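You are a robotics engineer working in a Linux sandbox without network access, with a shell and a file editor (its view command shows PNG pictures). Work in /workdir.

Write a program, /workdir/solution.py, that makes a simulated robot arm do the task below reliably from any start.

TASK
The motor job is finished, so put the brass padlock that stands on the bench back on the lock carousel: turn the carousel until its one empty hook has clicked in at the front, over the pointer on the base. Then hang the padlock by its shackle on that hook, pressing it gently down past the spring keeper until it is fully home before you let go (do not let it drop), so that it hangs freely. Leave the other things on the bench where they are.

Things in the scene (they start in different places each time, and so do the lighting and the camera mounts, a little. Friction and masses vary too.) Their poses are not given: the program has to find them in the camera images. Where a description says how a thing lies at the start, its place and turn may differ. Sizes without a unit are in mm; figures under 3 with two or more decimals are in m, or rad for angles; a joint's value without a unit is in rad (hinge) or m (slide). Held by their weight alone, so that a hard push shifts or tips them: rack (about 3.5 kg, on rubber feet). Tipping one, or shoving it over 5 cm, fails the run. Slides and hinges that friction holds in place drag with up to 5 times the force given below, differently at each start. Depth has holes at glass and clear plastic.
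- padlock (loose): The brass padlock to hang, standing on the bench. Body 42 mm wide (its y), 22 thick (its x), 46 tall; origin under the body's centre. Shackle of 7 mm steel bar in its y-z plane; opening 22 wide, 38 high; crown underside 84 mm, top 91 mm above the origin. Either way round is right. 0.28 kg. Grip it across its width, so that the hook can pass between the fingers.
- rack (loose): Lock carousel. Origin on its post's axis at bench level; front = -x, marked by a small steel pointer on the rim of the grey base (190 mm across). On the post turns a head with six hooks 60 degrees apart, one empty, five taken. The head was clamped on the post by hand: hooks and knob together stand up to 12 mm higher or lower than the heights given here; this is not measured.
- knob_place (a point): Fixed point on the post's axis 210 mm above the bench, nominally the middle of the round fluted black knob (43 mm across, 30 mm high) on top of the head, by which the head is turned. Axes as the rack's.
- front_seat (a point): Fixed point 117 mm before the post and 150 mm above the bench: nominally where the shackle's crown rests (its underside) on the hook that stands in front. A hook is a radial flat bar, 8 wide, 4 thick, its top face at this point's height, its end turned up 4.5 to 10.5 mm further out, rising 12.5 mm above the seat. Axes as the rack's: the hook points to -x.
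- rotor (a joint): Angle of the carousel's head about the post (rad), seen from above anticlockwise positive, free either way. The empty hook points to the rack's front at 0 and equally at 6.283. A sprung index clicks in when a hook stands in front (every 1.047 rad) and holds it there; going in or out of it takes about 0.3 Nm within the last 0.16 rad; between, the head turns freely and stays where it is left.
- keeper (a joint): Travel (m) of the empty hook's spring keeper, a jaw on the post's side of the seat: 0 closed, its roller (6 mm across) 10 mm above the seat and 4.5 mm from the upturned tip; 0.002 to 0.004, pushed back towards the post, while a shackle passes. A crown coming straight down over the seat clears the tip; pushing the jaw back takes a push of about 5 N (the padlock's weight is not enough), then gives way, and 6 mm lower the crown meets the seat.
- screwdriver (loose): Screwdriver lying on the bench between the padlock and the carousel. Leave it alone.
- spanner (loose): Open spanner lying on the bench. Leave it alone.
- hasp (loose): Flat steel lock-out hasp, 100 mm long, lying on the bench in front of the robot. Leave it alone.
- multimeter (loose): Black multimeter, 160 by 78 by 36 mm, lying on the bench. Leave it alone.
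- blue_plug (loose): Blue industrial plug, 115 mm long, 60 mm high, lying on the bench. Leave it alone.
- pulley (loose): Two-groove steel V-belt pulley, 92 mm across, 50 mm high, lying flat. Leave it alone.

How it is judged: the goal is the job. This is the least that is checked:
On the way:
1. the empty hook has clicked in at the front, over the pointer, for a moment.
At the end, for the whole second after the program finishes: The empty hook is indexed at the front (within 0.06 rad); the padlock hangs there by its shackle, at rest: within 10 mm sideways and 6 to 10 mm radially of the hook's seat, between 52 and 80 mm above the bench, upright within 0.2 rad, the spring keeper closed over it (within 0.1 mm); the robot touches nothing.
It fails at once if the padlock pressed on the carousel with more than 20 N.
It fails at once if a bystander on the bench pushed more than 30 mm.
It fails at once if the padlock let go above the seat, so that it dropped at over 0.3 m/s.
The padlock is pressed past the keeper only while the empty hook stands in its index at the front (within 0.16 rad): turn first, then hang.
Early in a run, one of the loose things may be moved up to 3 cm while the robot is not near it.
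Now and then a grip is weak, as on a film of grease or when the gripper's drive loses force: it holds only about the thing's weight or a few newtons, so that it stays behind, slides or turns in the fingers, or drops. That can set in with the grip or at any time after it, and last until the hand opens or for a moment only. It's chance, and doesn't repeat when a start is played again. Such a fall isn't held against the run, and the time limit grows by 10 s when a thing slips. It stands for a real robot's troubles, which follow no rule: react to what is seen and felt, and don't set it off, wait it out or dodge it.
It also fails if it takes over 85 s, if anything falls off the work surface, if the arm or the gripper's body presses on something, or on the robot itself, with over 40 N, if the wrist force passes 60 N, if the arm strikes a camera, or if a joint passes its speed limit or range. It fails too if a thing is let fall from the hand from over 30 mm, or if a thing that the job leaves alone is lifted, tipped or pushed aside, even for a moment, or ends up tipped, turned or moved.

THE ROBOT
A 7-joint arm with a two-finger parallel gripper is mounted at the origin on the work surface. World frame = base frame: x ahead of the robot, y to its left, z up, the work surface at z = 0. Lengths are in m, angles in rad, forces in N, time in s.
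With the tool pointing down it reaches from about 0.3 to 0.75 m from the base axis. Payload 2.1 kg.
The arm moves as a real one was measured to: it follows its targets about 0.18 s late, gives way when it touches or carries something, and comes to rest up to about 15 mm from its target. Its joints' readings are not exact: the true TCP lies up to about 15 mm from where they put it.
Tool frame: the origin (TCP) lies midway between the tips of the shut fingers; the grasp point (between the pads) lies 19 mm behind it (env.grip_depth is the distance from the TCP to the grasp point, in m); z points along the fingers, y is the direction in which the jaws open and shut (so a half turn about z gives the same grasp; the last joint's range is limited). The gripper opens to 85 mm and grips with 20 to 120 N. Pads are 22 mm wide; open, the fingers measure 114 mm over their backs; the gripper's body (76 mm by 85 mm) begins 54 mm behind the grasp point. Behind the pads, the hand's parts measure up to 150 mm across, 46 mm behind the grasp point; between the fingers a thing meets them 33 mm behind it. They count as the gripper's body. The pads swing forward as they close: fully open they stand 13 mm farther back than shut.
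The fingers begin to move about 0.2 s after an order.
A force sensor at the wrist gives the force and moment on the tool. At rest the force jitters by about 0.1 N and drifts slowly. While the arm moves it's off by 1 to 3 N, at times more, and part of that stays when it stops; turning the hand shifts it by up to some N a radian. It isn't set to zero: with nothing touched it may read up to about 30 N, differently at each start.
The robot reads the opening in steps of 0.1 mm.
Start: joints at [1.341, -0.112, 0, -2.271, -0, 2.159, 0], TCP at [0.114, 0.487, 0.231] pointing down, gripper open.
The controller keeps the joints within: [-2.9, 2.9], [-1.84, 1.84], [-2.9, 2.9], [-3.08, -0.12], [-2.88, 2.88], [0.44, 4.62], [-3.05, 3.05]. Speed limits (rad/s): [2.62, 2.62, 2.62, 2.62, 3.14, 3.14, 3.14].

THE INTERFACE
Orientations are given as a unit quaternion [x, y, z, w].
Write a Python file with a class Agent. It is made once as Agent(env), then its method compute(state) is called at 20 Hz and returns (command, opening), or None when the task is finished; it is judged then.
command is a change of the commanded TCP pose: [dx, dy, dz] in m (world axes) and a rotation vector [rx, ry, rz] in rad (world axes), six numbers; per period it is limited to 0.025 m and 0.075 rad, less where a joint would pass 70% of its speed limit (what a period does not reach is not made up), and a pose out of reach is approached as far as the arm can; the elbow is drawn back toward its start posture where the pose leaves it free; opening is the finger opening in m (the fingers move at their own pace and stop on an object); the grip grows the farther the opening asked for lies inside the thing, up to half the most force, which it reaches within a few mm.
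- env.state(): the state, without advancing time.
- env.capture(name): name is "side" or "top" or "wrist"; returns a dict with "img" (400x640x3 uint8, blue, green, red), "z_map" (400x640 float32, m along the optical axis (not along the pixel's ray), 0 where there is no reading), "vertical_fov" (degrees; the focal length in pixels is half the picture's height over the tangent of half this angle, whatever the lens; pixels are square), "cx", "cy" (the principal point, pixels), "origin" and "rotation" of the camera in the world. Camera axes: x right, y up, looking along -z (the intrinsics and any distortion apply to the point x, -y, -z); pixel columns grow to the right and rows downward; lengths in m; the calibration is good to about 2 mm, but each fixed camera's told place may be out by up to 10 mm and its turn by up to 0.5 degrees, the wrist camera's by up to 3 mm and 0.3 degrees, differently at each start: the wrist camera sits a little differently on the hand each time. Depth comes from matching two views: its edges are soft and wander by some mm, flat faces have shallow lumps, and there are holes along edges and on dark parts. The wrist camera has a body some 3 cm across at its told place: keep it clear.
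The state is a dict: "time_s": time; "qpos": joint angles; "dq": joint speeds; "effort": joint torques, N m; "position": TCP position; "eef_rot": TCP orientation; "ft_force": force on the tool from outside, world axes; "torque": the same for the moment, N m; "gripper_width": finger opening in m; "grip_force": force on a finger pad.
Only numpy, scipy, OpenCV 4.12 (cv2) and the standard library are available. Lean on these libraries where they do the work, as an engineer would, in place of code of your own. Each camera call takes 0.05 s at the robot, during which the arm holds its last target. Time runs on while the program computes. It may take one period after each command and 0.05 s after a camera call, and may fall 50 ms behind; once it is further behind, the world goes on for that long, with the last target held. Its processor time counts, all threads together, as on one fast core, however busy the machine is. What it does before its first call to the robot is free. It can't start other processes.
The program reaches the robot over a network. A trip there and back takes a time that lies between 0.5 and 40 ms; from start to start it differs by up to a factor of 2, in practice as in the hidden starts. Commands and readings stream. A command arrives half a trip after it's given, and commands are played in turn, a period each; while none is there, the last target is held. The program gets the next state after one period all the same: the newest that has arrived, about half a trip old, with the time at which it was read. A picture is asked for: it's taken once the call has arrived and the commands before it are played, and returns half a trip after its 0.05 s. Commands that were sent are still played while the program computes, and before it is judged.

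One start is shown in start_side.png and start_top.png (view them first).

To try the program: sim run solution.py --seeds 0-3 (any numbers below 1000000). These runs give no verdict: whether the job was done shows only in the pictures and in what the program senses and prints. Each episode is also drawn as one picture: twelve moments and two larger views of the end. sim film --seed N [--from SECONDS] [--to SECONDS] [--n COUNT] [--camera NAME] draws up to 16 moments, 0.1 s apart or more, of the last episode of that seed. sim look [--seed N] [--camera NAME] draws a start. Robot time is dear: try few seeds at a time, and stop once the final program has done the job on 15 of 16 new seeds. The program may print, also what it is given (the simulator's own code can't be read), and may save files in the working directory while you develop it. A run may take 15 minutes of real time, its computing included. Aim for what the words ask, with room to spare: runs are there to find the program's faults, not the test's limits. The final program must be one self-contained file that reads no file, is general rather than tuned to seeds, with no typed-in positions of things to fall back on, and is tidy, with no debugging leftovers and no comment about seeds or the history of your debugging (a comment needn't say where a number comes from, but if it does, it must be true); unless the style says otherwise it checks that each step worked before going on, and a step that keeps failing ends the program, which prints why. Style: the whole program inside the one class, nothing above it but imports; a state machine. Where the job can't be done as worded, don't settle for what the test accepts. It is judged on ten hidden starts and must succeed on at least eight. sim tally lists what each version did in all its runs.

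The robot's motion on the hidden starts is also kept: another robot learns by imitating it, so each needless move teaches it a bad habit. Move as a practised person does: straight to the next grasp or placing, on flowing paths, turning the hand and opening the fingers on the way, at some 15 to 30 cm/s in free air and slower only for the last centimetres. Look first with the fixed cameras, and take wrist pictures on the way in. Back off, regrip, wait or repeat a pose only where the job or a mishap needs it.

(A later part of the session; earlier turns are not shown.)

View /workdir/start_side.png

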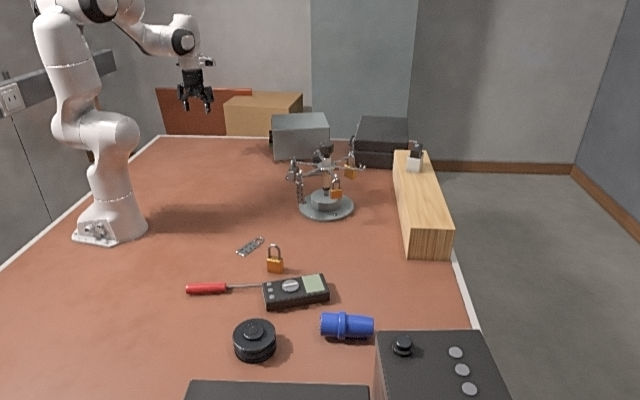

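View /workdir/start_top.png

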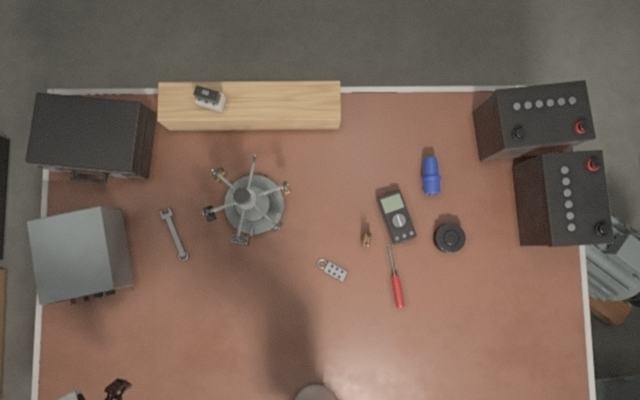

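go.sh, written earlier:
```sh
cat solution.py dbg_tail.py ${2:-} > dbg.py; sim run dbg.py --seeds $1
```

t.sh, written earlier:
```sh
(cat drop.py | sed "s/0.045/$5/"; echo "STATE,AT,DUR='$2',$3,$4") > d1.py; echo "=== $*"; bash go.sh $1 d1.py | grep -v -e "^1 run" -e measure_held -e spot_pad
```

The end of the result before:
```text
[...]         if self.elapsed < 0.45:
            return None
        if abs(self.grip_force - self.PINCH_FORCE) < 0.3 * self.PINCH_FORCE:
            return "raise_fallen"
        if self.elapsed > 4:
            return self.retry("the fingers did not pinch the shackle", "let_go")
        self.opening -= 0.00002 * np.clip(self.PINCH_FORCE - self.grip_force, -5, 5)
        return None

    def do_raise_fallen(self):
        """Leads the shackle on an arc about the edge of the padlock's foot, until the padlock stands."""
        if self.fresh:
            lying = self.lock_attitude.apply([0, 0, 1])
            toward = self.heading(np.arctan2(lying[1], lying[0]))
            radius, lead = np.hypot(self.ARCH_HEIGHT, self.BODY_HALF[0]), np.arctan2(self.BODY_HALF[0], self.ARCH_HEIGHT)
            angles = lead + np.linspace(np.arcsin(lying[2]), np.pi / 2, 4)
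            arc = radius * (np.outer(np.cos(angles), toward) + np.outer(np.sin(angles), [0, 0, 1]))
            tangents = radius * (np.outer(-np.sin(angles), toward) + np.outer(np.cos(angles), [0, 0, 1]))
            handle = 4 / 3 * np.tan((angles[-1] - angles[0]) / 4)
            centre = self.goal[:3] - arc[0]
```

```bash
cd /workdir && wc -l solution.py && sed -n 1,520p solution.py
```

```bash
cd /workdir && sed -n 521,1100p solution.py
```

```bash
cd /workdir && cat go.sh dbg_tail.py ed.py t.sh; sim tally
```

```text
1109 solution.py
import cv2
import numpy as np
from scipy import ndimage
from scipy.interpolate import BPoly
from scipy.optimize import least_squares
from scipy.spatial.transform import Rotation


class Agent:
    """Turns the carousel's empty hook to the front and hangs the brass padlock on it.

    A state machine: each state is a method do_<state>, called once a period, that returns the
    next state's name, or None to stay; self.fresh is true on its first call.
    A hand pose is [x, y, z, yaw, pitch] of the TCP; at pitch 0 the fingers point straight down.
    """

    PERIOD = 0.05
    TRIES = 4

    # The arm: modified Denavit-Hartenberg table, and how its joints trail their targets.
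    LINK_A = (0, 0, 0, 0.0825, -0.0825, 0, 0.088)
    LINK_D = (0.333, 0, 0.316, 0, 0.384, 0, 0)
    LINK_TWIST = (0, -1, 1, 1, -1, 1, 1)  # quarter turns
    FLANGE = 0.173  # behind the TCP
    FRICTION = np.array([0.4, 0.6, 0.4, 0.95, 0.95, 0.33, 0.55])  # N m
    JOINT_STIFFNESS = np.diag([40, 30, 50, 25, 35, 25, 10])
    FLANGE_STIFFNESS = np.diag([500, 500, 500, 30, 30, 30])
    ELBOW_RETURN = 0.055  # share of the way to the start posture, per period
    DELAYS = np.array([0.23, 0.28, 0.33])  # the hand is at the mean of its targets of so long ago
    SPEED, TURN_RATE = 0.28, 1.35
    PAD_HALF_WIDTH = 0.011

    # The carousel.
    HOOK_STEP = np.pi / 3
    SEAT_RADIUS = 0.117
    KNOB_OVER_SEAT = 0.075  # the knob's top face
    TIP_OUT, TIP_RISE = 0.0105, 0.0125  # the upturned tip's outer face and top, from the seat

    # The padlock, in its own frame.
    BODY_HALF = np.array([0.011, 0.021, 0.023])
    BODY_CENTRE = np.array([0, 0, 0.023])
    ARCH_HEIGHT, ARCH_RADIUS, BAR_RADIUS = 0.073, 0.0145, 0.0035
    CROWN = np.array([0, 0, 0.084])  # its underside
    GRIP = np.array([0, 0, 0.05])  # the TCP, with the pads on the shackle's legs

    # How the job is done.
    KNOB_OPENING, LOCK_OPENING, SQUEEZE = 0.078, 0.068, 0.012
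    KNOB_GRIP = 0.049  # the TCP, above the seat
    WIND_UP = 0.045  # rad by which the index holds the wrist back
    INDEXED = 0.05  # rad between hook and pointer
    THREAD_START, THREAD_HEIGHT = 0.036, 0.024  # the crown, out from the seat and above it
    PRESS_OUT, LEAN_ON_TIP = 0.001, 0.003
    HOME_HEIGHT = 0.003  # a crown lower than this over the seat has passed the keeper
    PINCH_FORCE = 6.0
    SEAT_FORCE, JAM_FORCE, BUMP_FORCE = 5.0, 10.0, 5.0

    def __init__(self, env):
        self.env = env
        self.state, self.calls, self.since = "survey", 0, 0.0
        self.failures = {}
        self.opening = 0.085
        self.front = None
        self.held = None
        self.first_place = None
        self.ref = None

    def compute(self, state):
        self.sense(state)
        while self.state != "end":
            following = getattr(self, "do_" + self.state)()
            if following is None:
                self.calls += 1
                return self.servo(), self.opening
            self.state, self.calls, self.since = following, 0, self.now
        return None

    def retry(self, why, state):
        """Names the state that mends a failed step, or ends the program if it keeps failing."""
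        self.failures[why] = self.failures.get(why, 0) + 1
        if self.failures[why] >= self.TRIES:
            return self.give_up(why)
        print("Trying again:", why)
        return state

    @staticmethod
    def give_up(why):
        print("Giving up:", why)
        return "end"

    @property
    def fresh(self):
        return self.calls == 0

    @property
    def elapsed(self):
        return self.now - self.since

    # ------------------------------------------------------------------ states: the carousel

    def do_survey(self):
        views = [self.look_fixed("top"), self.look_fixed("side")]
        knobs = [self.spot_knob(points, area) for points, area, _ in views]
        if knobs[0] is None:
            return self.retry("the top camera does not show the carousel", "survey")
        self.post, self.seat_height = knobs[0] * [1, 1, 0], knobs[0][2] - self.KNOB_OVER_SEAT
        if not self.spot_padlock(views):
            return self.retry("the fixed cameras do not show the padlock", "survey")
        hooks = self.hook_phase(views[0][0], self.post, self.seat_height) + self.HOOK_STEP * np.arange(6)
        loads = sum(self.hook_loads(points, area, knob, hooks, self.seat_height + 0.03)
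                    for (points, area, _), knob in zip(views, knobs) if knob is not None)
        self.empty = hooks[np.argmin(loads)]
        self.turn = 0.0
        self.plan_turn()
        self.calibrate_wrist()
        return "view_carousel"

    def do_view_carousel(self):
        if self.fresh:
            self.opening = self.KNOB_OPENING
            self.move(self.over_post(0.14), self.knob_yaw(), 0)
        if self.time_to_go >= 0.3:
            return None
        if not self.read_carousel():
            return self.retry("the wrist camera does not show the carousel", "shift_view")
        return "rise" if self.indexed() else "reach_knob"

    def do_shift_view(self):
        self.move(self.over_post(0.14))
        self.move(yaw=self.goal[3] - np.copysign(0.45, self.goal[3]))
        return "view_carousel"

    def do_reach_knob(self):
        if self.fresh:
            self.move(np.r_[self.post[:2], self.goal[2]], self.knob_yaw(spare=0.5), speed=0.12)
            self.move(self.over_post(self.KNOB_GRIP), speed=0.18, least=self.time_to_go + 0.35)
        if self.time_to_go >= 0.3:
            return None
        if not self.read_carousel():
            return self.retry("the wrist camera does not show the carousel", "shift_view")
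        if self.off_post(self.goal) > 0.008:
            self.halt()
            self.move(np.r_[self.goal[:2], self.seat_height + self.KNOB_OVER_SEAT + 0.01])
            return self.retry("the carousel has been moved", "reach_knob")
        return "centre_on_knob"

    def do_centre_on_knob(self):
        if self.fresh and self.off_post(self.goal) > 0.0025:
            self.move(self.over_post(self.KNOB_GRIP), speed=0.1)
        if self.time_to_go > 0 or np.linalg.norm(self.expected[:3] - self.ref[:3]) > 0.005:
            return None
        if not self.read_carousel():
            return self.retry("the wrist camera does not show the carousel", "shift_view")
        if self.off_post(self.goal) > 0.005:
            return self.retry("the carousel has been moved", "centre_on_knob")
        return "grip_knob"

    def do_grip_knob(self):
        if self.opening != self.SQUEEZE:
            if self.arrived(0.0035):
                self.opening, self.since = self.SQUEEZE, self.now
            return None
        if self.width < 0.06:
            self.contact = True
            self.give_way()
        if not self.fingers_stopped():
            return None
        if not 0.036 < self.width < 0.048 or (self.read_carousel() and self.off_post(self.tcp) > 0.005):
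            return self.retry("the fingers did not close squarely on the knob", "leave_knob")
        self.yaw_at_grip = self.yaw
        self.move(yaw=self.yaw + self.turn + np.copysign(self.WIND_UP, self.turn))
        return "turn_head" if self.front is not None else "uncover_pointer"

    def do_uncover_pointer(self):
        """A hook hid the pointer: it comes into view as the head turns, and the turn is set right."""
        self.give_way()
        if abs(self.yaw - self.yaw_at_grip) < 0.3:
            return None
        self.look_wrist()
        self.find_pointer()
        self.plan_turn()
        self.brake()
        self.move(yaw=self.yaw_at_grip + self.turn + np.copysign(self.WIND_UP, self.turn))
        return "turn_head"

    def do_turn_head(self):
        """Turns until the hand itself, not just its target, has gone the whole way."""
        self.give_way()
        if self.time_to_go > 0:
            return None
        way, end_yaw = np.sign(self.turn), self.yaw_at_grip + self.turn
        if way * (end_yaw - self.yaw) < 0.02 or way * (self.ref[3] - end_yaw) > 0.2:
            self.empty, self.turn = self.empty + self.turn, 0.0
            return "leave_knob"
        if self.settled:
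            self.move(yaw=self.goal[3] + way * 0.03, least=0)
        return None

    def do_leave_knob(self):
        self.opening = self.KNOB_OPENING
        if self.width < 0.06:
            return None
        self.contact = False
        if not self.read_carousel():
            return self.retry("the wrist camera does not show the carousel", "shift_view")
        if not self.indexed():
            return self.retry("the empty hook has not clicked in at the front", "reach_knob")
        return "rise"

    def do_rise(self):
        if self.fresh:
            self.move(self.over_post(0.11))
        return "view_padlock" if self.time_to_go < 0.25 else None

    # ------------------------------------------------------------------ states: fetching the padlock

    def do_view_padlock(self):
        if self.fresh:
            by_carousel = self.off_post(self.lock_place) < 0.22
            over = np.r_[self.lock_place[:2], self.seat_height + 0.06 if by_carousel else self.lock_place[2] + 0.14]
            via = np.r_[(self.goal[:2] + 2 * over[:2]) / 3, max(self.goal[2], over[2])]
            self.move(over, self.lock_yaws()[0], 0, via=[via])
        if self.elapsed > 0.6:
            self.opening = self.LOCK_OPENING
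        if self.time_to_go >= 0.3:
            return None
        self.look_wrist()
        if not self.measure_padlock():
            return self.retry("the padlock is not where it was seen", "search")
        if self.first_place is None:
            self.first_place = self.lock_place
        return "reach_padlock" if self.lock_stands() else "reach_fallen"

    def do_reach_padlock(self):
        if self.fresh:
            self.opening = self.LOCK_OPENING
            if not self.reach(self.lock_place + self.lock_attitude.apply(self.GRIP), self.lock_yaws()):
                return self.give_up("the hand has no room to grip the padlock")
        return "grip_padlock" if self.arrived(0.005) else None

    def do_grip_padlock(self):
        self.opening = self.SQUEEZE
        if not self.fingers_stopped():
            return None
        if not 0.03 < self.width < 0.045:
            return self.retry("the fingers did not close on the padlock", "let_go")
        upright = self.attitude([0, 0, 0, 0, self.ref[4]]).inv()
        self.held = -upright.apply(self.GRIP), upright
        self.picked_at, self.depth_at_grip = self.tcp, self.held[0][2]
        return "check_thread" if self.at_hook(self.tcp) else "lift"

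    def do_lift(self):
        if self.fresh:
            top = np.r_[self.goal[:2], max(self.crown_pose(0, self.THREAD_HEIGHT)[0][2], self.goal[2] + 0.03)]
            outward = self.goal[:2] - self.post[:2]
            top[:2] += outward * max(0.175 / np.linalg.norm(outward) - 1, 0)
            self.move(top, via=[np.r_[top[:2], self.goal[2] + 0.02]], speed=0.22)
        if self.time_to_go >= 0.3:
            return None
        self.look_wrist()
        if self.lost() or not self.measure_held() or self.held[0][2] - self.depth_at_grip > 0.011:
            return self.retry("the padlock did not come up with the hand", "put_back")
        return "carry" if abs(self.ref[4]) < 0.1 else "set_aside"

    def do_set_aside(self):
        """A leaning hand cannot see the hook: stands the padlock where it was at first, to grip it anew."""
        if self.fresh:
            self.picked_at = self.first_place + [0, 0, self.GRIP[2]]
            over = np.r_[self.picked_at[:2], self.goal[2]]
            self.move(over, via=self.way_round(over, self.goal[:3])[::-1])
        return "put_back" if self.time_to_go == 0 or self.lost() else None

    def do_put_back(self):
        if self.fresh:
            self.brake()
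            self.move(self.picked_at + [0, 0, self.held[0][2] - self.depth_at_grip], speed=0.12)
        return "let_go" if self.settled or self.lost() else None

    def do_carry(self):
        """Brings the padlock before the hook, a little to the side from which the camera sees the tip."""
        if self.fresh:
            position, yaw, pitch = self.crown_pose(self.THREAD_START, self.THREAD_HEIGHT, aside=0.007)
            self.move(position, yaw, pitch, via=self.way_round(self.goal[:3], position))
        if self.lost():
            return self.retry("the padlock slipped from the fingers", "let_go")
        if self.time_to_go > 0 or np.linalg.norm(self.expected[:3] - self.ref[:3]) > 0.004:
            return None
        self.look_wrist()
        if not self.measure_held():
            return self.retry("the padlock is not seen in the fingers", "carry")
        if not self.measure_hook():
            return self.retry("the hook's tip is not seen", "review_carousel")
        if np.linalg.norm(self.crown_pose(self.THREAD_START, self.THREAD_HEIGHT)[0] - self.goal[:3]) > 0.013:
            return self.retry("the shackle is not before the hook", "carry")
        return "thread"

    def do_review_carousel(self):
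        """Takes the padlock up over the carousel, to measure that anew."""
        if self.fresh:
            over = self.over_post(0.17) - 0.025 * self.heading(self.empty)
            self.move(over, *self.crown_pose(0, 0)[1:], via=[np.r_[self.goal[:2], over[2] + 0.02]] * 2)
        if self.lost():
            return self.retry("the padlock slipped from the fingers", "let_go")
        if not self.settled:
            return None
        if not self.read_carousel():
            return self.retry("the wrist camera does not show the carousel", "review_carousel")
        if not self.indexed():
            return self.give_up("the empty hook has left the front")
        return "come_down"

    def do_come_down(self):
        if self.fresh:
            position, yaw, pitch = self.crown_pose(self.THREAD_START + 0.01, self.THREAD_HEIGHT)
            self.move(position, yaw, pitch, via=[np.r_[position[:2], self.goal[2] + 0.02]] * 2, speed=0.2)
        return "carry" if self.time_to_go < 0.2 else None

    # ------------------------------------------------------------------ states: hanging it

    def do_thread(self):
        if self.fresh:
            self.tare()
            self.move(*self.crown_pose(self.crown_out(self.goal[:3]), self.THREAD_HEIGHT))
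            self.move(*self.crown_pose(self.PRESS_OUT, self.THREAD_HEIGHT), speed=0.06)
        if self.lost():
            return self.retry("the padlock slipped from the fingers", "let_go")
        if np.linalg.norm(self.force[:2]) > self.BUMP_FORCE:
            return self.retry("the padlock bumped into the hook", "back_off")
        return "check_thread" if self.time_to_go < 0.1 else None

    def do_check_thread(self):
        self.look_wrist()
        if not self.measure_held():
            return self.retry("the padlock is not seen in the fingers", "ease_up")
        if self.crown_height() > self.TIP_RISE + 0.003 and not self.measure_hook():
            return self.retry("the hook is not seen through the shackle", "back_off")
        return "lower"

    def do_back_off(self):
        if self.fresh:
            self.halt()
            self.move(self.goal[:3] + 0.025 * self.heading(self.empty), speed=0.06)
        return "carry" if self.settled else None

    def do_lower(self):
        if self.fresh:
            self.move(*self.crown_pose(self.PRESS_OUT, self.crown(self.goal)[2] - self.seat_height))
            self.move(*self.crown_pose(self.PRESS_OUT, -0.03), speed=0.028)
        if self.lost():
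            return self.retry("the padlock slipped from the fingers", "let_go")
        if self.crown_height() < self.TIP_RISE + 0.003:
            return "press"
        if self.elapsed < 0.4:
            self.tare()
        if self.force[2] > self.JAM_FORCE or self.settled:
            return self.retry("the padlock is stopped above the keeper", "ease_up")
        return None

    def do_press(self):
        """Presses the crown past the keeper onto the seat, keeping it against the tip, clear of the roller."""
        if self.fresh:
            self.contact = True
            self.move(self.goal[:3] + self.LEAN_ON_TIP * self.heading(self.empty), least=0.6)
        if self.lost():
            return self.retry("the padlock slipped from the fingers", "let_go")
        height = self.crown_height()
        seated = height < self.HOME_HEIGHT and self.force[2] > self.SEAT_FORCE
        if seated or self.force[2] > self.JAM_FORCE or height < -0.008 or self.settled:
            self.halt()
            return "check_seat"
        return None

    def do_check_seat(self):
        if self.fresh:
            return None
        self.look_wrist()
        if self.lost():
            return self.retry("the padlock slipped from the fingers", "let_go")
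        if not self.measure_held():
            return self.retry("the padlock is not seen in the fingers", "ease_up")
        if self.crown_height() < self.HOME_HEIGHT:
            return "let_go" if self.crown_out(self.tcp) > -0.001 else "draw_out"
        if self.force[2] > 0.75 * self.JAM_FORCE:
            return self.retry("the shackle jams over the keeper", "ease_up")
        return self.retry("the padlock gives way in the fingers", "press_on")

    def do_draw_out(self):
        """Slides the crown from under the keeper's roller."""
        if self.fresh:
            self.move(np.r_[self.goal[:2], self.tcp[2] - 0.003] + 0.004 * self.heading(self.empty))
        return "let_go" if self.time_to_go == 0 else None

    def do_press_on(self):
        self.move(self.goal[:3] - [0, 0, 0.035], speed=0.025)
        self.move(self.goal[:3] - self.LEAN_ON_TIP * self.heading(self.empty), least=0.6)
        return "press"

    def do_ease_up(self):
        if self.fresh:
            self.halt()
            self.move(np.r_[self.goal[:2], self.tcp[2] + 0.005], speed=0.04)
        if not self.settled:
            return None
        self.contact = False
        return "check_thread"

    def do_let_go(self):
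        if self.fresh:
            self.opening, self.held = self.LOCK_OPENING, None
            if self.contact:
                self.move(np.r_[self.goal[:2], self.tcp[2]])
            else:
                self.brake()
        if self.width < 0.045:
            return None
        self.contact = False
        return "withdraw" if self.at_hook(self.tcp) else "find_dropped"

    def do_withdraw(self):
        if self.fresh:
            self.move(np.r_[self.goal[:2], self.seat_height + 0.06], speed=0.2)
        if not self.settled:
            return None
        self.look_wrist()
        if not self.measure_hung():
            return self.retry("the padlock is not on the hook", "find_dropped")
        if (self.lock_place + self.lock_attitude.apply(self.CROWN))[2] > self.seat_height + self.HOME_HEIGHT:
            return self.retry("the padlock rests on the keeper", "reach_padlock")
        return "watch"

    def do_watch(self):
        """Ends once two pictures in a row show the padlock in the same place."""
        if self.fresh:
            return None
        before = self.lock_place
        self.look_wrist()
        if self.measure_hung() and np.linalg.norm(self.lock_place - before) < 0.002:
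            print("The padlock hangs on the front hook.")
            return "end"
        return self.give_up("the padlock does not come to rest") if self.elapsed > 8 else None

    # ------------------------------------------------------------------ states: a dropped padlock

    def do_find_dropped(self):
        if self.fresh:
            self.opening, self.lock_place = self.LOCK_OPENING, self.tcp * [1, 1, 0]
            self.move(np.r_[self.goal[:2], max(self.goal[2], self.seat_height + 0.06)], pitch=0)
        if not self.settled:
            return None
        self.look_wrist()
        if not self.measure_padlock(within=0.2):
            return "search"
        if np.linalg.norm((self.lock_place - self.tcp)[:2]) > 0.1:
            return "view_padlock"
        return "reach_padlock" if self.lock_stands() else "reach_fallen"

    def do_search(self):
        """Takes the arm up and back, out of the fixed cameras' way."""
        if self.fresh:
            back = self.goal[:2] * 0.32 / np.linalg.norm(self.goal[:2])
            self.move(np.r_[back, 0.3], via=[np.r_[self.goal[:2], 0.3]])
        if not self.settled:
            return None
        if not self.spot_padlock([self.look_fixed("top"), self.look_fixed("side")]):
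            return self.retry("the fixed cameras do not show the padlock", "search")
        return "view_padlock"

    def do_reach_fallen(self):
        """Goes for the shoulders of the shackle, on which the padlock can pivot between the pads."""
        if self.fresh:
            if self.lock_on_edge():
                return "reach_beside"
            self.opening = 0.052
            grip = self.lock_place + self.lock_attitude.apply([0, 0, self.ARCH_HEIGHT + 0.007])
            grip[2] = max(grip[2] - 0.012, self.bench)
            if not self.reach(grip, self.lock_yaws()):
                return self.give_up("the hand has no room to grip the fallen padlock")
        return "pinch" if self.arrived(0.0015) else None

    def do_reach_beside(self):
        """A padlock on its narrow side is first pushed over onto a face, toward where there is more room."""
        if self.fresh:
            self.opening = 0.0
            centre = self.lock_place + self.lock_attitude.apply(self.BODY_CENTRE)
            face = self.lock_attitude.apply([1, 0, 0]) * [1, 1, 0]
            others = self.seen[self.seen_clear]
            others = others[self.padlock_distance(others, self.lock_place, self.lock_attitude) > 0.006]
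            self.push = min((face, -face), key=lambda way: np.sum(self.flat_distance(others, centre + 0.05 * way) < 0.05))
            if not self.reach(centre - 0.031 * self.push, self.lock_yaws()):
                return self.give_up("the hand has no room beside the fallen padlock")
        return "push_over" if self.arrived(0.003) else None

    def do_push_over(self):
        """Pushes slantwise up, so that the pads' friction tips the padlock and does not hold it down."""
        if self.fresh:
            self.move(self.goal[:3] + 0.055 * self.push + [0, 0, 0.024], speed=0.06)
        return self.retry("the padlock lay on its narrow side", "find_dropped") if self.settled else None

    def do_pinch(self):
        if self.fresh:
            self.opening = 0.037
        if self.elapsed < 0.45:
            return None
        if abs(self.grip_force - self.PINCH_FORCE) < 0.3 * self.PINCH_FORCE:
            return "raise_fallen"
        if self.elapsed > 4:
            return self.retry("the fingers did not pinch the shackle", "let_go")
        self.opening -= 0.00002 * np.clip(self.PINCH_FORCE - self.grip_force, -5, 5)
        return None

    def do_raise_fallen(self):
        """Leads the shackle on an arc about the edge of the padlock's foot, until the padlock stands."""
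        if self.fresh:
            lying = self.lock_attitude.apply([0, 0, 1])
            toward = self.heading(np.arctan2(lying[1], lying[0]))
            radius, lead = np.hypot(self.ARCH_HEIGHT, self.BODY_HALF[0]), np.arctan2(self.BODY_HALF[0], self.ARCH_HEIGHT)
            angles = lead + np.linspace(np.arcsin(lying[2]), np.pi / 2, 4)
            arc = radius * (np.outer(np.cos(angles), toward) + np.outer(np.sin(angles), [0, 0, 1]))
            tangents = radius * (np.outer(-np.sin(angles), toward) + np.outer(np.cos(angles), [0, 0, 1]))
            handle = 4 / 3 * np.tan((angles[-1] - angles[0]) / 4)
            centre = self.goal[:3] - arc[0]
```

```text
            self.move(centre + arc[-1] - [0, 0, 0.002], speed=0.07,
                      via=[centre + arc[0] + handle * tangents[0], centre + arc[-1] - handle * tangents[-1]])
        if not self.settled:
            return None
        return self.retry("the padlock had fallen over", "let_go")

    # ------------------------------------------------------------------ planning

    def over_post(self, above_seat):
        return np.r_[self.post[:2], self.seat_height + above_seat]

    @property
    def seat(self):
        return self.over_post(0) + self.SEAT_RADIUS * self.heading(self.empty)

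    def at_hook(self, tcp):
        return np.linalg.norm((tcp - self.seat)[:2]) < 0.025 and tcp[2] > self.seat_height - 0.055

    def off_post(self, point):
        return np.linalg.norm(point[:2] - self.post[:2])

    def read_carousel(self):
        self.look_wrist()
        seen = self.measure_carousel()
        self.plan_turn()
        return seen

    def plan_turn(self):
        """The turn that brings the empty hook to the pointer or, while that is unseen, toward the robot.

        The way round stays as planned unless that has become much the longer one.
        """
        shortest = self.wrap((np.pi if self.front is None else self.front) - self.empty)
        self.turn += self.wrap(shortest - self.turn)
        if abs(self.turn) > np.pi + 0.6:
            self.turn = shortest

    def indexed(self):
        return self.front is not None and abs(self.wrap(self.front - self.empty)) < self.INDEXED

    def knob_yaw(self, spare=0.0):
        """The hand's yaw nearest to the present one that leaves the wrist room for the turn."""
        room = max(1.4, abs(self.turn) / 2) + spare
        return np.clip(self.goal[3], -room - min(self.turn, 0), room - max(self.turn, 0))

    def lock_yaws(self):
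        """The yaws, within the wrist's range, that grip the padlock across its width; the handier first."""
        x, y, _ = self.lock_attitude.apply([0, 0, 1] if self.lock_on_edge() else [0, 1, 0])
        between = np.clip((self.goal[3] + self.wrap(self.empty + np.pi)) / 2, -0.9, 0.4)
        across = np.arctan2(y, x) + np.pi / 2
        yaws = sorted(self.wrap(across, np.pi) + np.pi * np.arange(-1, 2), key=lambda yaw: abs(yaw - between))
        return [yaw for yaw in yaws if abs(yaw - np.arctan2(self.lock_place[1], self.lock_place[0])) < 2.6]

    def reach(self, grip, yaws):
        """Starts down to a grip, leaning the hand away from the carousel if that is in its way."""
        for pitch in (0, -0.2, 0.2, -0.35, 0.35):
            for yaw in yaws:
                attitude = self.attitude([0, 0, 0, yaw, pitch])
                if self.at_hook(grip) or self.hand_clears(grip, attitude):
                    back = attitude.apply([0, 0, -1])
                    self.move(grip + back * (self.goal[2] - grip[2]) / back[2], yaw, pitch, speed=0.12)
                    self.move(grip, speed=0.18, least=self.time_to_go + 0.4)
                    return True
        return False

    def hand_clears(self, tcp, attitude):
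        """Whether hand and camera can come along their axis to this pose, past the hooks and their locks."""
        parts = [self.over_post(0.012) + 0.128 * self.heading(self.empty)]
        for angle in self.empty + self.HOOK_STEP * np.arange(1, 6):
            parts += [self.over_post(up) + 0.128 * self.heading(angle + off) for up in (0, -0.09) for off in (-0.2, 0, 0.2)]
        x, y, z = attitude.inv().apply(parts - tcp).T
        fingers = (np.abs(x) < 0.024) & (np.abs(y) < 0.078) & (z < 0.005)
        body = (np.hypot(x, y) < 0.05) & (z < -0.065)
        camera = (x < 0) & (x > -0.11) & (np.abs(y + 0.015) < 0.045) & (z < -0.11)
        return not (fingers | body | camera).any()

    def crown(self, pose):
        """Where the held padlock's crown is with the hand at this pose."""
        return pose[:3] + self.attitude(pose).apply(self.held[0] + self.held[1].apply(self.CROWN))

    def crown_height(self):
        return self.crown(np.r_[self.tcp, self.expected[3:]])[2] - self.seat_height

    def crown_out(self, tcp):
        return (self.crown(np.r_[tcp, self.expected[3:]]) - self.seat) @ self.heading(self.empty)

    def crown_pose(self, out, up, aside=0.0):
        """Hand position, yaw and pitch that hold the padlock upright, its crown so far from the seat."""
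        yaw, pitch, _ = (Rotation.from_euler("z", self.empty + np.pi) * self.held[1].inv()).as_euler("ZYX")
        crown = self.seat + out * self.heading(self.empty) + aside * self.heading(self.empty - np.pi / 2) + [0, 0, up]
        return crown - self.crown(np.array([0, 0, 0, yaw, pitch])), yaw, pitch

    def way_round(self, start, target):
        """Control points of the least curved path to a place before the hook that clears the hung locks."""
        if np.linalg.norm(target - start) < 0.06:
            return []
        outward = self.heading(self.empty)
        out = (start - target) @ outward
        side = start - target - out * outward
        others = self.post + 0.122 * np.array([self.heading(self.empty + k * self.HOOK_STEP) for k in range(1, 6)])
        for bulge in np.arange(0, 0.3, 0.01):
            via = [target + 0.65 * side + (0.6 * out + 2 * bulge) * outward,
                   target + 0.2 * side + (0.035 + 0.5 * bulge) * outward]
            path = self.bezier([start, *via, target], np.linspace(0.15, 1, 30))
            if np.linalg.norm(path[:, None, :2] - others[:, :2], axis=2).min() > 0.09:
                break
        return via

    def lost(self):
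        return self.width < 0.028

    def lock_on_edge(self):
        return abs(self.lock_attitude.apply([0, 1, 0])[2]) > 0.7

    def lock_stands(self):
        return self.lock_attitude.apply([0, 0, 1])[2] > 0.93

    # ------------------------------------------------------------------ geometry

    @staticmethod
    def wrap(angle, period=2 * np.pi):
        return (angle + period / 2) % period - period / 2

    @staticmethod
    def heading(angle):
        return np.array([np.cos(angle), np.sin(angle), 0.0])

    @staticmethod
    def bearing(point):
        return Rotation.from_euler("z", np.arctan2(point[1], point[0]))

    @staticmethod
    def attitude(pose):
        return Rotation.from_euler("ZYX", [pose[3], pose[4], np.pi])

    @staticmethod
    def along_across(points, centre, angle):
        x, y = points[:, 0] - centre[0], points[:, 1] - centre[1]
        return x * np.cos(angle) + y * np.sin(angle), y * np.cos(angle) - x * np.sin(angle)

    @staticmethod
    def flat_distance(points, centre):
        return np.hypot(points[:, 0] - centre[0], points[:, 1] - centre[1])

    @staticmethod
    def bezier(corners, t):
        return BPoly(np.array(corners)[:, None], [0, 1])(t)

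    def jacobian(self, point):
        frame, columns = np.eye(4), []
        for q, a, d, twist in zip(self.joints, self.LINK_A, self.LINK_D, self.LINK_TWIST):
            c, s, ct, st = np.cos(q), np.sin(q), 1 - abs(twist), twist
            frame = frame @ [[c, -s, 0, a], [s * ct, c * ct, -st, -st * d],
                             [s * st, c * st, ct, ct * d], [0, 0, 0, 1]]
            columns.append(np.r_[np.cross(frame[:3, 2], point - frame[:3, 3]), frame[:3, 2]])
        return np.array(columns).T

    # ------------------------------------------------------------------ motion and touch

    def sense(self, state):
        self.now, self.joints = state["time_s"], state["qpos"]
        self.tcp, self.hand = state["position"], Rotation.from_quat(state["eef_rot"])
        self.yaw, self.width = self.hand.as_euler("ZYX")[0], state["gripper_width"]
        self.grip_force = state["grip_force"]
        if self.ref is None:
            self.ref = np.r_[self.tcp, self.yaw, 0.0]
            self.sent_position, self.sent_attitude, self.start_joints = self.tcp, self.hand, self.joints
            self.moves, self.history, self.forces, self.widths = [], [], [], []
            self.level, self.level_goal = np.zeros(3), np.zeros(3)
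            self.trim, self.joint_way = np.zeros(6), np.zeros(7)
            self.contact, self.moved_at = False, self.now
        self.forces = self.forces[-3:] + [state["ft_force"]]
        self.widths = self.widths[-2:] + [self.width]
        self.history = self.history[-12:] + [(self.now - self.PERIOD, self.ref)]
        times, refs = zip(*self.history)
        self.expected = np.array([np.interp(self.now - self.DELAYS, times, axis).mean() for axis in np.transpose(refs)])

    @property
    def goal(self):
        return self.ref + sum(steps.sum(axis=0) for steps in self.moves)

    @property
    def time_to_go(self):
        return max((len(steps) for steps in self.moves), default=0) * self.PERIOD

    @property
    def settled(self):
        """True once the arm has had time to follow its target."""
        return not self.moves and np.abs((self.ref - self.expected) / [1, 1, 1, 15, 15]).max() < 0.001

    def arrived(self, within):
        """True once the hand is at its goal (height counts half), or has had its time to get there."""
        off = np.linalg.norm((self.tcp - self.ref[:3]) * [1, 1, 0.5])
        return self.settled and (off < within or self.now - self.moved_at > 1.2)

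    def fingers_stopped(self):
        return self.elapsed > 0.35 and np.ptp(self.widths) < 0.0005 and (self.width < 0.055 or self.elapsed > 1.2)

    def move(self, position=None, yaw=None, pitch=None, via=(), speed=SPEED, least=0.5):
        """Adds a smooth stroke on top of those under way, so that corners are rounded."""
        goal = self.goal
        path = self.bezier([goal[:3], *via, goal[:3] if position is None else position], np.linspace(0, 1, 60))
        length = np.r_[0, np.cumsum(np.linalg.norm(np.diff(path, axis=0), axis=1) + 1e-9)]
        turn = np.array([0 if yaw is None else yaw - goal[3], 0 if pitch is None else pitch - goal[4]])
        cruise = max(length[-1] / speed, np.linalg.norm(turn) / self.TURN_RATE)
        duration = max(cruise + np.clip(cruise, 0.25, 0.6), least)
        ramp = min(0.6, duration / 2)
        t = np.arange(self.PERIOD / 2, duration, self.PERIOD)
        pace = 1 - np.cos(np.pi * np.minimum(np.minimum(t, duration - t) / ramp, 1))
        done = np.r_[0, np.cumsum(pace)] / pace.sum()
        places = [np.interp(done * length[-1], length, axis) for axis in path.T]
        self.moves.append(np.diff(np.c_[np.transpose(places), np.outer(done, turn)], axis=0))

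    def give_way(self):
        """Lets the target drift sideways to where the knob holds the hand, so as not to push the rack."""
        self.ref = self.ref + np.r_[0.15 * (self.tcp - self.ref[:3])[:2], 0, 0, 0]

    def brake(self):
        """Brings the strokes under way to a gentle stop."""
        if self.moves:
            self.moves = [np.outer(np.linspace(0.8, 0.2, 4), sum(steps[0] for steps in self.moves))]

    def halt(self):
        """Stops at once: drops the strokes under way, and the lead that the target has on the arm."""
        self.moves = [(self.expected - self.ref)[None]]

    def servo(self):
        """The next command: the planned pose, plus what makes up for the joints' friction.

        That correction is frozen while the hand is in contact, so that the arm gives way.
        """
        before = self.ref
        if self.moves:
            self.moved_at = self.now
            self.ref = self.ref + sum(steps[0] for steps in self.moves)
            self.moves = [steps[1:] for steps in self.moves if len(steps) > 1]
        self.level += 0.2 * (self.level_goal - self.level)
        unlevel = Rotation.from_rotvec(-self.bearing(self.ref).apply(self.level))

        jacobian, at_flange = self.jacobian(self.tcp), self.jacobian(self.tcp - self.hand.apply([0, 0, self.FLANGE]))
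        stiffness = self.JOINT_STIFFNESS + at_flange.T @ self.FLANGE_STIFFNESS @ at_flange
        step = np.r_[(self.ref - before)[:3], (self.attitude(self.ref) * self.attitude(before).inv()).as_rotvec()]
        if not self.contact:
            elbow = self.ELBOW_RETURN * (self.start_joints - self.joints)
            joint_step = elbow + np.linalg.pinv(jacobian) @ (step - jacobian @ elbow)
            self.joint_way = np.clip(self.joint_way + joint_step / 0.002, -1, 1)
            bound = np.repeat([0.015, 0.05], 3)
            twist = (unlevel * self.attitude(self.expected) * self.hand.inv()).as_rotvec()
            error = np.clip(np.r_[self.expected[:3] - self.tcp, twist], -bound, bound)
            lead = np.linalg.norm((self.ref - self.expected) * [1, 1, 1, 0.1, 0.3])
            self.trim = np.clip(self.trim + 1.1 * self.PERIOD * error / (1 + (lead / 0.015) ** 2), -bound, bound)
            self.extra = self.trim + 0.4 * error + jacobian @ np.linalg.solve(stiffness, self.FRICTION * self.joint_way)

        shift = self.ref[:3] + self.extra[:3] - self.sent_position
        wanted = Rotation.from_rotvec(self.extra[3:]) * unlevel * self.attitude(self.ref)
        turn = (wanted * self.sent_attitude.inv()).as_rotvec()
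        shift *= 0.024 / max(np.linalg.norm(shift), 0.024)
        turn *= 0.074 / max(np.linalg.norm(turn), 0.074)
        self.sent_position = self.sent_position + shift
        self.sent_attitude = Rotation.from_rotvec(turn) * self.sent_attitude
        return np.r_[shift, turn]

    def tare(self):
        self.force_zero = np.mean(self.forces, axis=0)

    @property
    def force(self):
        return np.mean(self.forces[-2:], axis=0) - self.force_zero

    # ------------------------------------------------------------------ pictures

    @staticmethod
    def unproject(picture):
        """World points, pixels and areas of the depth readings, without those smeared across an edge."""
        depth, window = picture["z_map"], np.ones((3, 3), np.uint8)
        span = cv2.dilate(depth, window) - cv2.erode(np.where(depth > 0, depth, np.float32(9)), window)
        rows, columns = np.nonzero((depth > 0) & (span < 0.05 * depth))
        z = depth[rows, columns]
        size = z * np.tan(np.radians(picture["vertical_fov"]) / 2) / (depth.shape[0] / 2)
        local = np.array([(columns - picture["cx"]) * size, (picture["cy"] - rows) * size, -z])
        points = (Rotation.from_quat(picture["rotation"]).as_matrix() @ local).T + picture["origin"]
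        return points, (rows, columns), size ** 2

    @staticmethod
    def bench_plane(points):
        """Slopes and offset of the bench, z = a x + b y + c."""
        sample = points[::37]
        terms = np.c_[sample[:, :2], np.ones(len(sample))]
        plane = np.zeros(3)
        for band in (0.025, 0.012, 0.006, 0.004, 0.003):
            on = np.abs(sample[:, 2] - terms @ plane) < band
            plane = np.linalg.lstsq(terms[on], sample[on, 2], rcond=None)[0]
        return plane

    @staticmethod
    def is_brass(picture, pixels):
        hsv = cv2.cvtColor(picture["img"], cv2.COLOR_BGR2HSV)
        return cv2.inRange(hsv, (13, 105, 40), (30, 255, 255))[pixels] > 0

    @staticmethod
    def clusters(points, cell):
        """Index arrays of the groups of points that hang together, seen from above."""
< truncated lines 303-312 >
...e the bench."""
        picture = self.env.capture(name)
        points, pixels, area = self.unproject(picture)
        reach = (points[:, 0] > 0.15) & (points[:, 0] < 0.85) & (np.abs(points[:, 1]) < 0.55)
        plane = self.bench_plane(points[reach])
        points[:, 2] -= points[:, :2] @ plane[:2] + plane[2]
        keep = reach & (points[:, 2] > 0.01)
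        return points[keep], area[keep], self.is_brass(picture, pixels)[keep]

    def calibrate_wrist(self):
        """Finds from the open finger pads how the wrist camera sits on the hand."""
        picture = self.env.capture("wrist")
        self.lens_position = self.hand.inv().apply(picture["origin"] - self.tcp)
        self.lens_attitude = self.hand.inv() * Rotation.from_quat(picture["rotation"])
        local = (self.unproject(picture)[0] - self.tcp) @ self.hand.as_matrix()
        x, y, _ = local[(local[:, 2] < -0.022) & (local[:, 2] > -0.045)].T
        offsets = []
        for side in (-1, 1):
            face = np.median(y[(np.abs(x) < 0.005) & (np.abs(side * y - self.width / 2) < 0.01)])
            edge = np.median(x[(np.abs(side * (y - face) - 0.004) < 0.002) & (np.abs(x + 0.012) < 0.007)])
            offsets.append([edge + self.PAD_HALF_WIDTH, face, 0])
        self.lens_offset = np.nan_to_num(np.mean(offsets, axis=0))

    def look_wrist(self):
        """Takes a wrist picture, levelled about the TCP so that the bench is flat in it.

        Leaves the points above the bench in self.seen, and in the hand's frame in self.seen_local.
        The tilt is the error of the joints' readings and swings round with the arm; as measured
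        with the hand open, the servo takes it out of the hand's attitude.
        """
        picture = self.env.capture("wrist")
        hand = Rotation.from_quat(picture["rotation"]) * self.lens_attitude.inv()
        tcp = picture["origin"] - hand.apply(self.lens_position)
        points, pixels, area = self.unproject(picture)
        points -= hand.apply(self.lens_offset)
        a, b, c = self.bench_plane(points)
        keep = points[:, 2] - (points[:, :2] @ [a, b] + c) > 0.006
        level = Rotation.from_rotvec([-b, a, 0])
        if self.width > 0.05:
            self.level_goal = self.bearing(tcp).inv().apply(level.as_rotvec())
        self.bench = tcp[2] + level.apply([0, 0, c] - tcp)[2]
        self.seen_local = (points[keep] - tcp) @ hand.as_matrix()
        self.seen = self.seen_local @ (level * hand).as_matrix().T + tcp
        self.seen_area, self.seen_brass = area[keep], self.is_brass(picture, pixels)[keep]
        x, y, z = self.seen_local.T
        fingers = (z < 0.003) & (np.abs(x) < 0.022) & (np.abs(np.abs(y) - self.width / 2 - 0.028) < 0.03)
        palm = (z < -0.054) & (np.abs(x) < 0.045) & (np.abs(y) < 0.085)
        self.seen_clear = ~(fingers | palm)

    # ------------------------------------------------------------------ seeing the carousel

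    def spot_knob(self, points, area):
        """The knob in a fixed camera's view: a small top at knob height with free air around it."""
        high = np.nonzero((points[:, 2] > 0.19) & (points[:, 2] < 0.255))[0]
        best, best_area = None, 0.0004
        for group in self.clusters(points[high], 0.008):
            top = points[high[group]]
            centre = np.median(top, axis=0)
            radius = self.flat_distance(points, centre)
            crowded = area[(radius > 0.04) & (radius < 0.09) & (points[:, 2] > 0.09)].sum() > 0.006
            base = area[(radius < 0.1) & (points[:, 2] < 0.07)].sum() > 0.004
            size = area[high[group]].sum()
            if base and not crowded and best_area < size < 0.003:
                best, best_area = np.r_[centre[:2], np.percentile(top[:, 2], 75)], size
        return best

    def hook_phase(self, points, post, seat_height):
        x, y = (points[:, :2] - post[:2]).T
        radius = np.hypot(x, y)
        on = (radius > 0.04) & (radius < 0.135) & (np.abs(points[:, 2] - seat_height + 0.01) < 0.035)
        return np.angle(np.exp(6j * np.arctan2(y[on], x[on])).sum()) / 6

    def hook_loads(self, points, area, post, hooks, up_to):
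        """For each hook, the area seen at its end, up to the given height."""
        below = (points[:, 2] < up_to) & (points[:, 2] > self.seat_height - 0.08)
        loads = []
        for angle in hooks:
            along, across = self.along_across(points[below], post, angle)
            loads.append(area[below][(np.abs(along - 0.12) < 0.02) & (np.abs(across) < 0.03)].sum())
        return np.array(loads)

    def measure_carousel(self):
        """Updates post, seat height, pointer and empty hook from the last wrist picture."""
        near = self.seen_clear & (self.flat_distance(self.seen, self.post) < 0.19)
        points, area = self.seen[near], self.seen_area[near]
        height = points[:, 2] - self.bench
        knob = points[(height > 0.2) & (height < 0.25) & (self.flat_distance(points, self.post) < 0.075)]
        if len(knob) < 300:
            return False
        top = knob[knob[:, 2] > np.percentile(knob[:, 2], 80) - 0.003]
        post, seat_height = top.mean(axis=0), np.median(top[:, 2]) - self.KNOB_OVER_SEAT

        radius = self.flat_distance(points, post)
        bars = points[(radius > 0.04) & (radius < 0.095) & (np.abs(points[:, 2] - seat_height) < 0.004)]
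        if len(bars) < 300:
            return False
        phase = self.hook_phase(bars, post, seat_height)
        bars = bars[::len(bars) // 600 + 1]
        angles = np.arctan2(bars[:, 1] - post[1], bars[:, 0] - post[0])
        spokes = np.round((angles - phase) / self.HOOK_STEP) * self.HOOK_STEP
        fit = least_squares(lambda p: self.along_across(bars, p, p[2] + spokes)[1], [*post[:2], phase],
                            loss="soft_l1", f_scale=0.004, x_scale=[1, 1, 15])
        if np.std(fit.fun) > 0.005:
            return False
        self.post, self.seat_height = np.r_[fit.x[:2], 0], np.median(bars[:, 2])
        self.find_pointer()

        hooks = fit.x[2] + self.HOOK_STEP * np.arange(6)
        bare = hooks[self.hook_loads(points, area, self.post, hooks, self.seat_height - 0.015) < 0.00008]
        ends = points[np.abs(points[:, 2] - self.seat_height - 0.005) < 0.012]
        in_view = [angle for angle in bare
                   if np.sum(self.flat_distance(ends, self.post + 0.122 * self.heading(angle)) < 0.006) > 15]
        if not len(bare):
            return False
        self.empty = min(in_view or bare, key=lambda angle: abs(self.wrap(angle - self.empty)))
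        return True

    def find_pointer(self):
        """The pointer is the ridge that runs out to the rim of the base; a bar may hide part of it."""
        radius = self.flat_distance(self.seen, self.post)
        rim = self.seen[(radius > 0.074) & (radius < 0.092) & (self.seen[:, 2] < self.bench + 0.04)]
        if len(rim) < 200:
            return
        rise = rim[:, 2] - np.median(rim[:, 2])
        vote = np.where(np.abs(rise - 0.008) < 0.003, 1.0, -1.0 * (rise < 0.003))
        angles = np.arctan2(rim[:, 1] - self.post[1], rim[:, 0] - self.post[0])
        votes, edges = np.histogram(angles % (2 * np.pi), 1256, (0, 2 * np.pi), weights=vote)
        score = ndimage.gaussian_filter1d(ndimage.convolve1d(votes, np.ones(21), mode="wrap"), 1.5, mode="wrap")
        if score.max() > 20:
            self.front = self.wrap(edges[np.argmax(score)] + 0.0025)

    def measure_hook(self):
        """Corrects the carousel's place by the empty hook's upturned tip, seen past the held padlock."""
        along, across = self.along_across(self.seen, self.seat, self.empty)
        up = self.seen[:, 2] - self.seat_height
        near = np.nonzero(self.seen_clear & (np.abs(along - 0.012) < 0.012) & (np.abs(across) < 0.018)
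                          & (np.abs(up - 0.008) < 0.012))[0]
        near = near[self.padlock_distance(self.seen_local[near], *self.held) > 0.0025]
        if len(near) < 60:
            return False
        face = np.median(along[near][along[near] > np.percentile(along[near], 90) - 0.002])
        tip = near[np.abs(along[near] - face + 0.002) < 0.004]
        left, right = np.percentile(across[tip], [4, 96])
        bottom, top = np.percentile(up[tip], [4, 96])
        if len(tip) < 50 or not 0.003 < right - left < 0.011 or top - bottom < 0.005:
            return False
        self.post = (self.post + (face - self.TIP_OUT) * self.heading(self.empty)
                     + (left + right) / 2 * self.heading(self.empty + np.pi / 2))
        self.seat_height += top - self.TIP_RISE
        return True

    # ------------------------------------------------------------------ seeing the padlock

    def spot_padlock(self, views):
        """Places the padlock roughly: the largest patch of brass on the bench, clear of anything tall."""
        points, area, brass = (np.concatenate(part) for part in zip(*views))
        tall = points[points[:, 2] > 0.11]
        pick = brass & (points[:, 2] < 0.06)
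        points, area = points[pick], area[pick]
        best, best_area = None, 0.00008
        for group in self.clusters(points, 0.012):
            centre, size = np.median(points[group], axis=0), area[group].sum()
            if best_area < size < 0.006 and np.sum(self.flat_distance(tall, centre) < 0.04) < 10:
                best, best_area = centre, size
        if best is None:
            return False
        top = views[0][0]
        top = top[(top[:, 2] > 0.03) & (top[:, 2] < 0.1) & (self.flat_distance(top, best) < 0.06)]
        blobs = [top[group] for group in self.clusters(top, 0.005) if len(group) > 15]
        yaw = 0.0
        if blobs:
            blob = min(blobs, key=lambda blob: self.flat_distance(blob, best).mean())
            best, yaw = blob.mean(axis=0), self.narrow_way(blob)
        self.lock_place, self.lock_attitude = best * [1, 1, 0], Rotation.from_euler("z", yaw)
        return True

    @staticmethod
    def narrow_way(points):
        """The direction in which the points, seen from above, spread least."""
        x, y = np.linalg.eigh(np.cov(points[:, :2].T))[1][:, 0]
        return np.arctan2(y, x)

    def padlock_distance(self, points, place, attitude):
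        """Signed distance of points from the surface of a padlock in the given pose."""
        local = (points - place) @ attitude.as_matrix()
        beyond = np.abs(local - self.BODY_CENTRE) - self.BODY_HALF
        body = np.linalg.norm(np.maximum(beyond, 0), axis=1) + np.minimum(beyond.max(axis=1), 0)
        x, y, z = local.T
        off_arch = np.hypot(y, np.maximum(z - self.ARCH_HEIGHT, 0)) - self.ARCH_RADIUS
        into_body = np.minimum(z - 2 * self.BODY_HALF[2], 0)
        return np.minimum(body, np.sqrt(x ** 2 + off_arch ** 2 + into_body ** 2) - self.BAR_RADIUS)

    def fit_padlock(self, points, place, attitude):
        """Refines a guess of the padlock's pose; also returns the share of the points that lie on it."""
        points = points[::len(points) // 400 + 1]
        middle = place + attitude.apply(self.GRIP)

        def pose(change):
            turned = Rotation.from_rotvec(change[3:]) * attitude
            return middle + change[:3] - turned.apply(self.GRIP), turned

        change = np.zeros(6)
        for tolerance in (0.003, 0.001):
            fit = least_squares(lambda change: self.padlock_distance(points, *pose(change)), change, loss="cauchy",
                                f_scale=tolerance, x_scale=[0.003] * 3 + [0.1] * 3, max_nfev=12, ftol=3e-3)
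            change = fit.x
        return *pose(change), np.mean(np.abs(fit.fun) < 0.002)

    def measure_padlock(self, within=0.11):
        """Updates the pose of the padlock on the bench, standing or fallen, from the last wrist picture."""
        height = self.seen[:, 2] - self.bench
        near = self.seen_clear & (height < 0.135) & (self.flat_distance(self.seen, self.lock_place) < within)
        near &= (height < 0.05) | (self.flat_distance(self.seen, self.post) > 0.14)
        brass = self.seen[near & self.seen_brass]
        groups = [group for group in self.clusters(brass, 0.004)
                  if len(group) > 40 and np.ptp(brass[group], axis=0).max() < 0.09]
        if not groups:
            return False
        brass = brass[max(groups, key=len)]
        centre, top = np.median(brass, axis=0), np.percentile(brass[:, 2], 70)
        distance = self.flat_distance(self.seen, centre)

        points = self.seen[near & (distance < 0.036) & (height > 0.02)]
        arch = points[points[:, 2] - self.bench > 0.07]
        if len(arch) > 30:
            foot = np.r_[arch[:, :2].mean(axis=0), np.percentile(arch[:, 2], 95) - 0.09]
            place, attitude, share = self.fit_padlock(points, foot, Rotation.from_euler("z", self.narrow_way(arch)))
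            if share > 0.55:
                self.lock_place, self.lock_attitude = place, attitude
                return True

        points, fits = self.seen[near & (distance < 0.08)], []
        for angle in np.arange(8) * np.pi / 4:
            for roll, half in ((0, self.BODY_HALF[0]), (np.pi / 2, self.BODY_HALF[1])):
                attitude = Rotation.from_euler("ZYZ", [angle, np.pi / 2, roll])
                foot = np.r_[centre[:2], top - half] - attitude.apply(self.BODY_CENTRE)
                if foot[2] > self.bench:
                    fits.append(self.fit_padlock(points, foot, attitude))
        if not fits:
            return False
        place, attitude, _ = max(fits, key=lambda fit: fit[2])
        on = points[np.abs(self.padlock_distance(points, place, attitude)) < 0.002]
        on_shackle = attitude.inv().apply(on - place)[:, 2] > self.GRIP[2]
        if on_shackle.sum() < 40 or np.median(np.abs(self.padlock_distance(brass, place, attitude))) > 0.002:
            return False
        self.lock_place, self.lock_attitude = place, attitude
        return True

    def measure_held(self):
        """Updates the padlock's pose in the hand's frame from the last wrist picture."""
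        x, y, z = self.seen_local.T
        near = self.seen_clear & (np.abs(x) < 0.03) & (np.abs(y) < 0.025) & (z < 0.08)
        brass = z[near & self.seen_brass & (np.abs(x) < 0.02) & (z > -0.015)]
        if len(brass) < 100:
            return False
        place, attitude = self.held
        body_top = (place + attitude.apply(2 * self.BODY_CENTRE))[2]
        place = place + [0, 0, np.percentile(brass, 10) - body_top]
        place, attitude, share = self.fit_padlock(self.seen_local[near & (z < place[2])], place, attitude)
        if share < 0.55:
            return False
        self.held = place, attitude
        return True

    def measure_hung(self):
        """Updates the pose of the padlock on the front hook from the last wrist picture."""
        along, across = self.along_across(self.seen, self.seat, self.empty)
        up = self.seen[:, 2] - self.seat_height
        hook = (np.abs(across) < 0.007) & (up > -0.008)
```

```text
cat solution.py dbg_tail.py ${2:-} > dbg.py; sim run dbg.py --seeds $1

import pickle as _pk, time as _tm
_Base=Agent
class _Env:
    def __init__(s,env,a): s.env=env; s.a=a
    def capture(s,n):
        c=s.env.capture(n); s.a._pics.append(dict(c,name=n,state=s.a.state,t=s.a.now)); return c
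    def __getattr__(s,k): return getattr(s.env,k)
class Agent(_Base):
    def __init__(s,env):
        np.set_printoptions(precision=4,suppress=True,linewidth=200)
        s._log=[];s._pics=[];s._last=None
        super().__init__(_Env(env,s))
    def _vars(s):
        return {k:(v.copy() if isinstance(v,np.ndarray) else v) for k,v in s.__dict__.items() if not k.startswith(('seen','_','env','moves','history'))}
    def look_wrist(s):
        v=s._vars(); r=super().look_wrist(); s._pics[-1]['vars']=v; return r
    def compute(s,st):
        if not s._log: s._id='%.3f'%abs(st['ft_force'][0])
        try: r=super().compute(st)
        except Exception:
            import traceback; print(traceback.format_exc()); r=None
        s._log.append(dict(st,state=s.state,ref=s.ref.copy(),exp=s.expected.copy(),sent=s.sent_position.copy(),trim=s.trim.copy(),zero=getattr(s,'force_zero',np.zeros(3)).copy(),cmd=r))
        if r is None:
            o=[];p=None
            for l in s._log:
                if l['state']!=p: p=l['state']; o.append('%s %.1f'%(p,l['time_s']))
            print('ID',s._id,' | '.join(o))
            _pk.dump((s._log,s._pics,s._vars()),open(f'd/r{s._id}.pkl','wb'))
        return r
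def _wrap(name,show):
    if not hasattr(_Base,name): return
    def f(s,*a,**k):
        r=getattr(_Base,name)(s,*a,**k); print(' %.1f'%s.now,s.state,name,r,*[np.round(x,4) if x is not None else None for x in show(s)]); return r
    setattr(Agent,name,f)
_wrap('measure_carousel',lambda s:(s.post[:2],s.seat_height-s.bench,s.front,s.wrap(s.empty)))
_wrap('measure_padlock',lambda s:(s.lock_place,s.lock_attitude.as_euler('ZYX')))
_wrap('spot_padlock',lambda s:(s.lock_place,s.lock_attitude.as_euler('ZYX')))
_wrap('measure_hung',lambda s:((s.lock_place+s.lock_attitude.apply(s.CROWN)-s.seat)*1e3,s.lock_attitude.as_euler('ZYX')))
_wrap('measure_held',lambda s:(s.held[0]*1e3,(s.held[1]*Rotation.from_euler('x',np.pi)).as_rotvec(),s.width))
def _hk(s):
    c=s.crown(np.r_[s.tcp,s.expected[3:]]);return s.seat*1e3,np.r_[np.ravel(s.along_across(c[None],s.seat,s.empty)),c[2]-s.seat_height]*1e3
_wrap('measure_hook',_hk)
s=open('solution.py').read()
def rep(a,b):
    global s
    assert s.count(a)==1,(s.count(a),a)
    s=s.replace(a,b)
def sect(a,b,new):
    global s
    i=s.index(a);j=s.index(b,i);s=s[:i]+new+s[j:]
def save(): open('solution.py','w').write(s)
(cat drop.py | sed "s/0.045/$5/"; echo "STATE,AT,DUR='$2',$3,$4") > d1.py; echo "=== $*"; bash go.sh $1 d1.py | grep -v -e "^1 run" -e measure_held -e spot_pad
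versions 1-6: 24 runs
version 7, dbg.py: 1 runs, on seeds 12; peak wrist force 6 N, highest fall 61 mm, largest shift of a thing to be left alone 0 mm
version 8, dbg.py: 1 runs, on seeds 13; peak wrist force 17 N, highest fall 10 mm, largest shift of a thing to be left alone 0 mm
version 9, dbg.py: 1 runs, on seeds 14; peak wrist force 15 N, highest fall 0 mm, largest shift of a thing to be left alone 0 mm
version 10, dbg.py: 1 runs, on seeds 15; peak wrist force 7 N, highest fall 0 mm, largest shift of a thing to be left alone 0 mm
version 11, dbg.py: 1 runs, on seeds 16; peak wrist force 4 N, highest fall 0 mm, largest shift of a thing to be left alone 0 mm
version 12, dbg.py: 1 runs, on seeds 12; peak wrist force 6 N, highest fall 62 mm, largest shift of a thing to be left alone 0 mm
version 13, dbg.py: 1 runs, on seeds 14; peak wrist force 15 N, highest fall 0 mm, largest shift of a thing to be left alone 0 mm
version 14, dbg.py: 1 runs, on seeds 17; peak wrist force 7 N, highest fall 62 mm, largest shift of a thing to be left alone 0 mm
version 15, dbg.py: 1 runs, on seeds 12; peak wrist force 6 N, highest fall 62 mm, largest shift of a thing to be left alone 0 mm
version 16, dbg.py: 1 runs, on seeds 14; peak wrist force 15 N, highest fall 0 mm, largest shift of a thing to be left alone 0 mm
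version 17, dbg.py: 1 runs, on seeds 17; peak wrist force 7 N, highest fall 61 mm, largest shift of a thing to be left alone 0 mm
version 18, dbg.py: 1 runs, on seeds 12; peak wrist force 6 N, highest fall 62 mm, largest shift of a thing to be left alone 0 mm
The program as it stands hasn't run.
```

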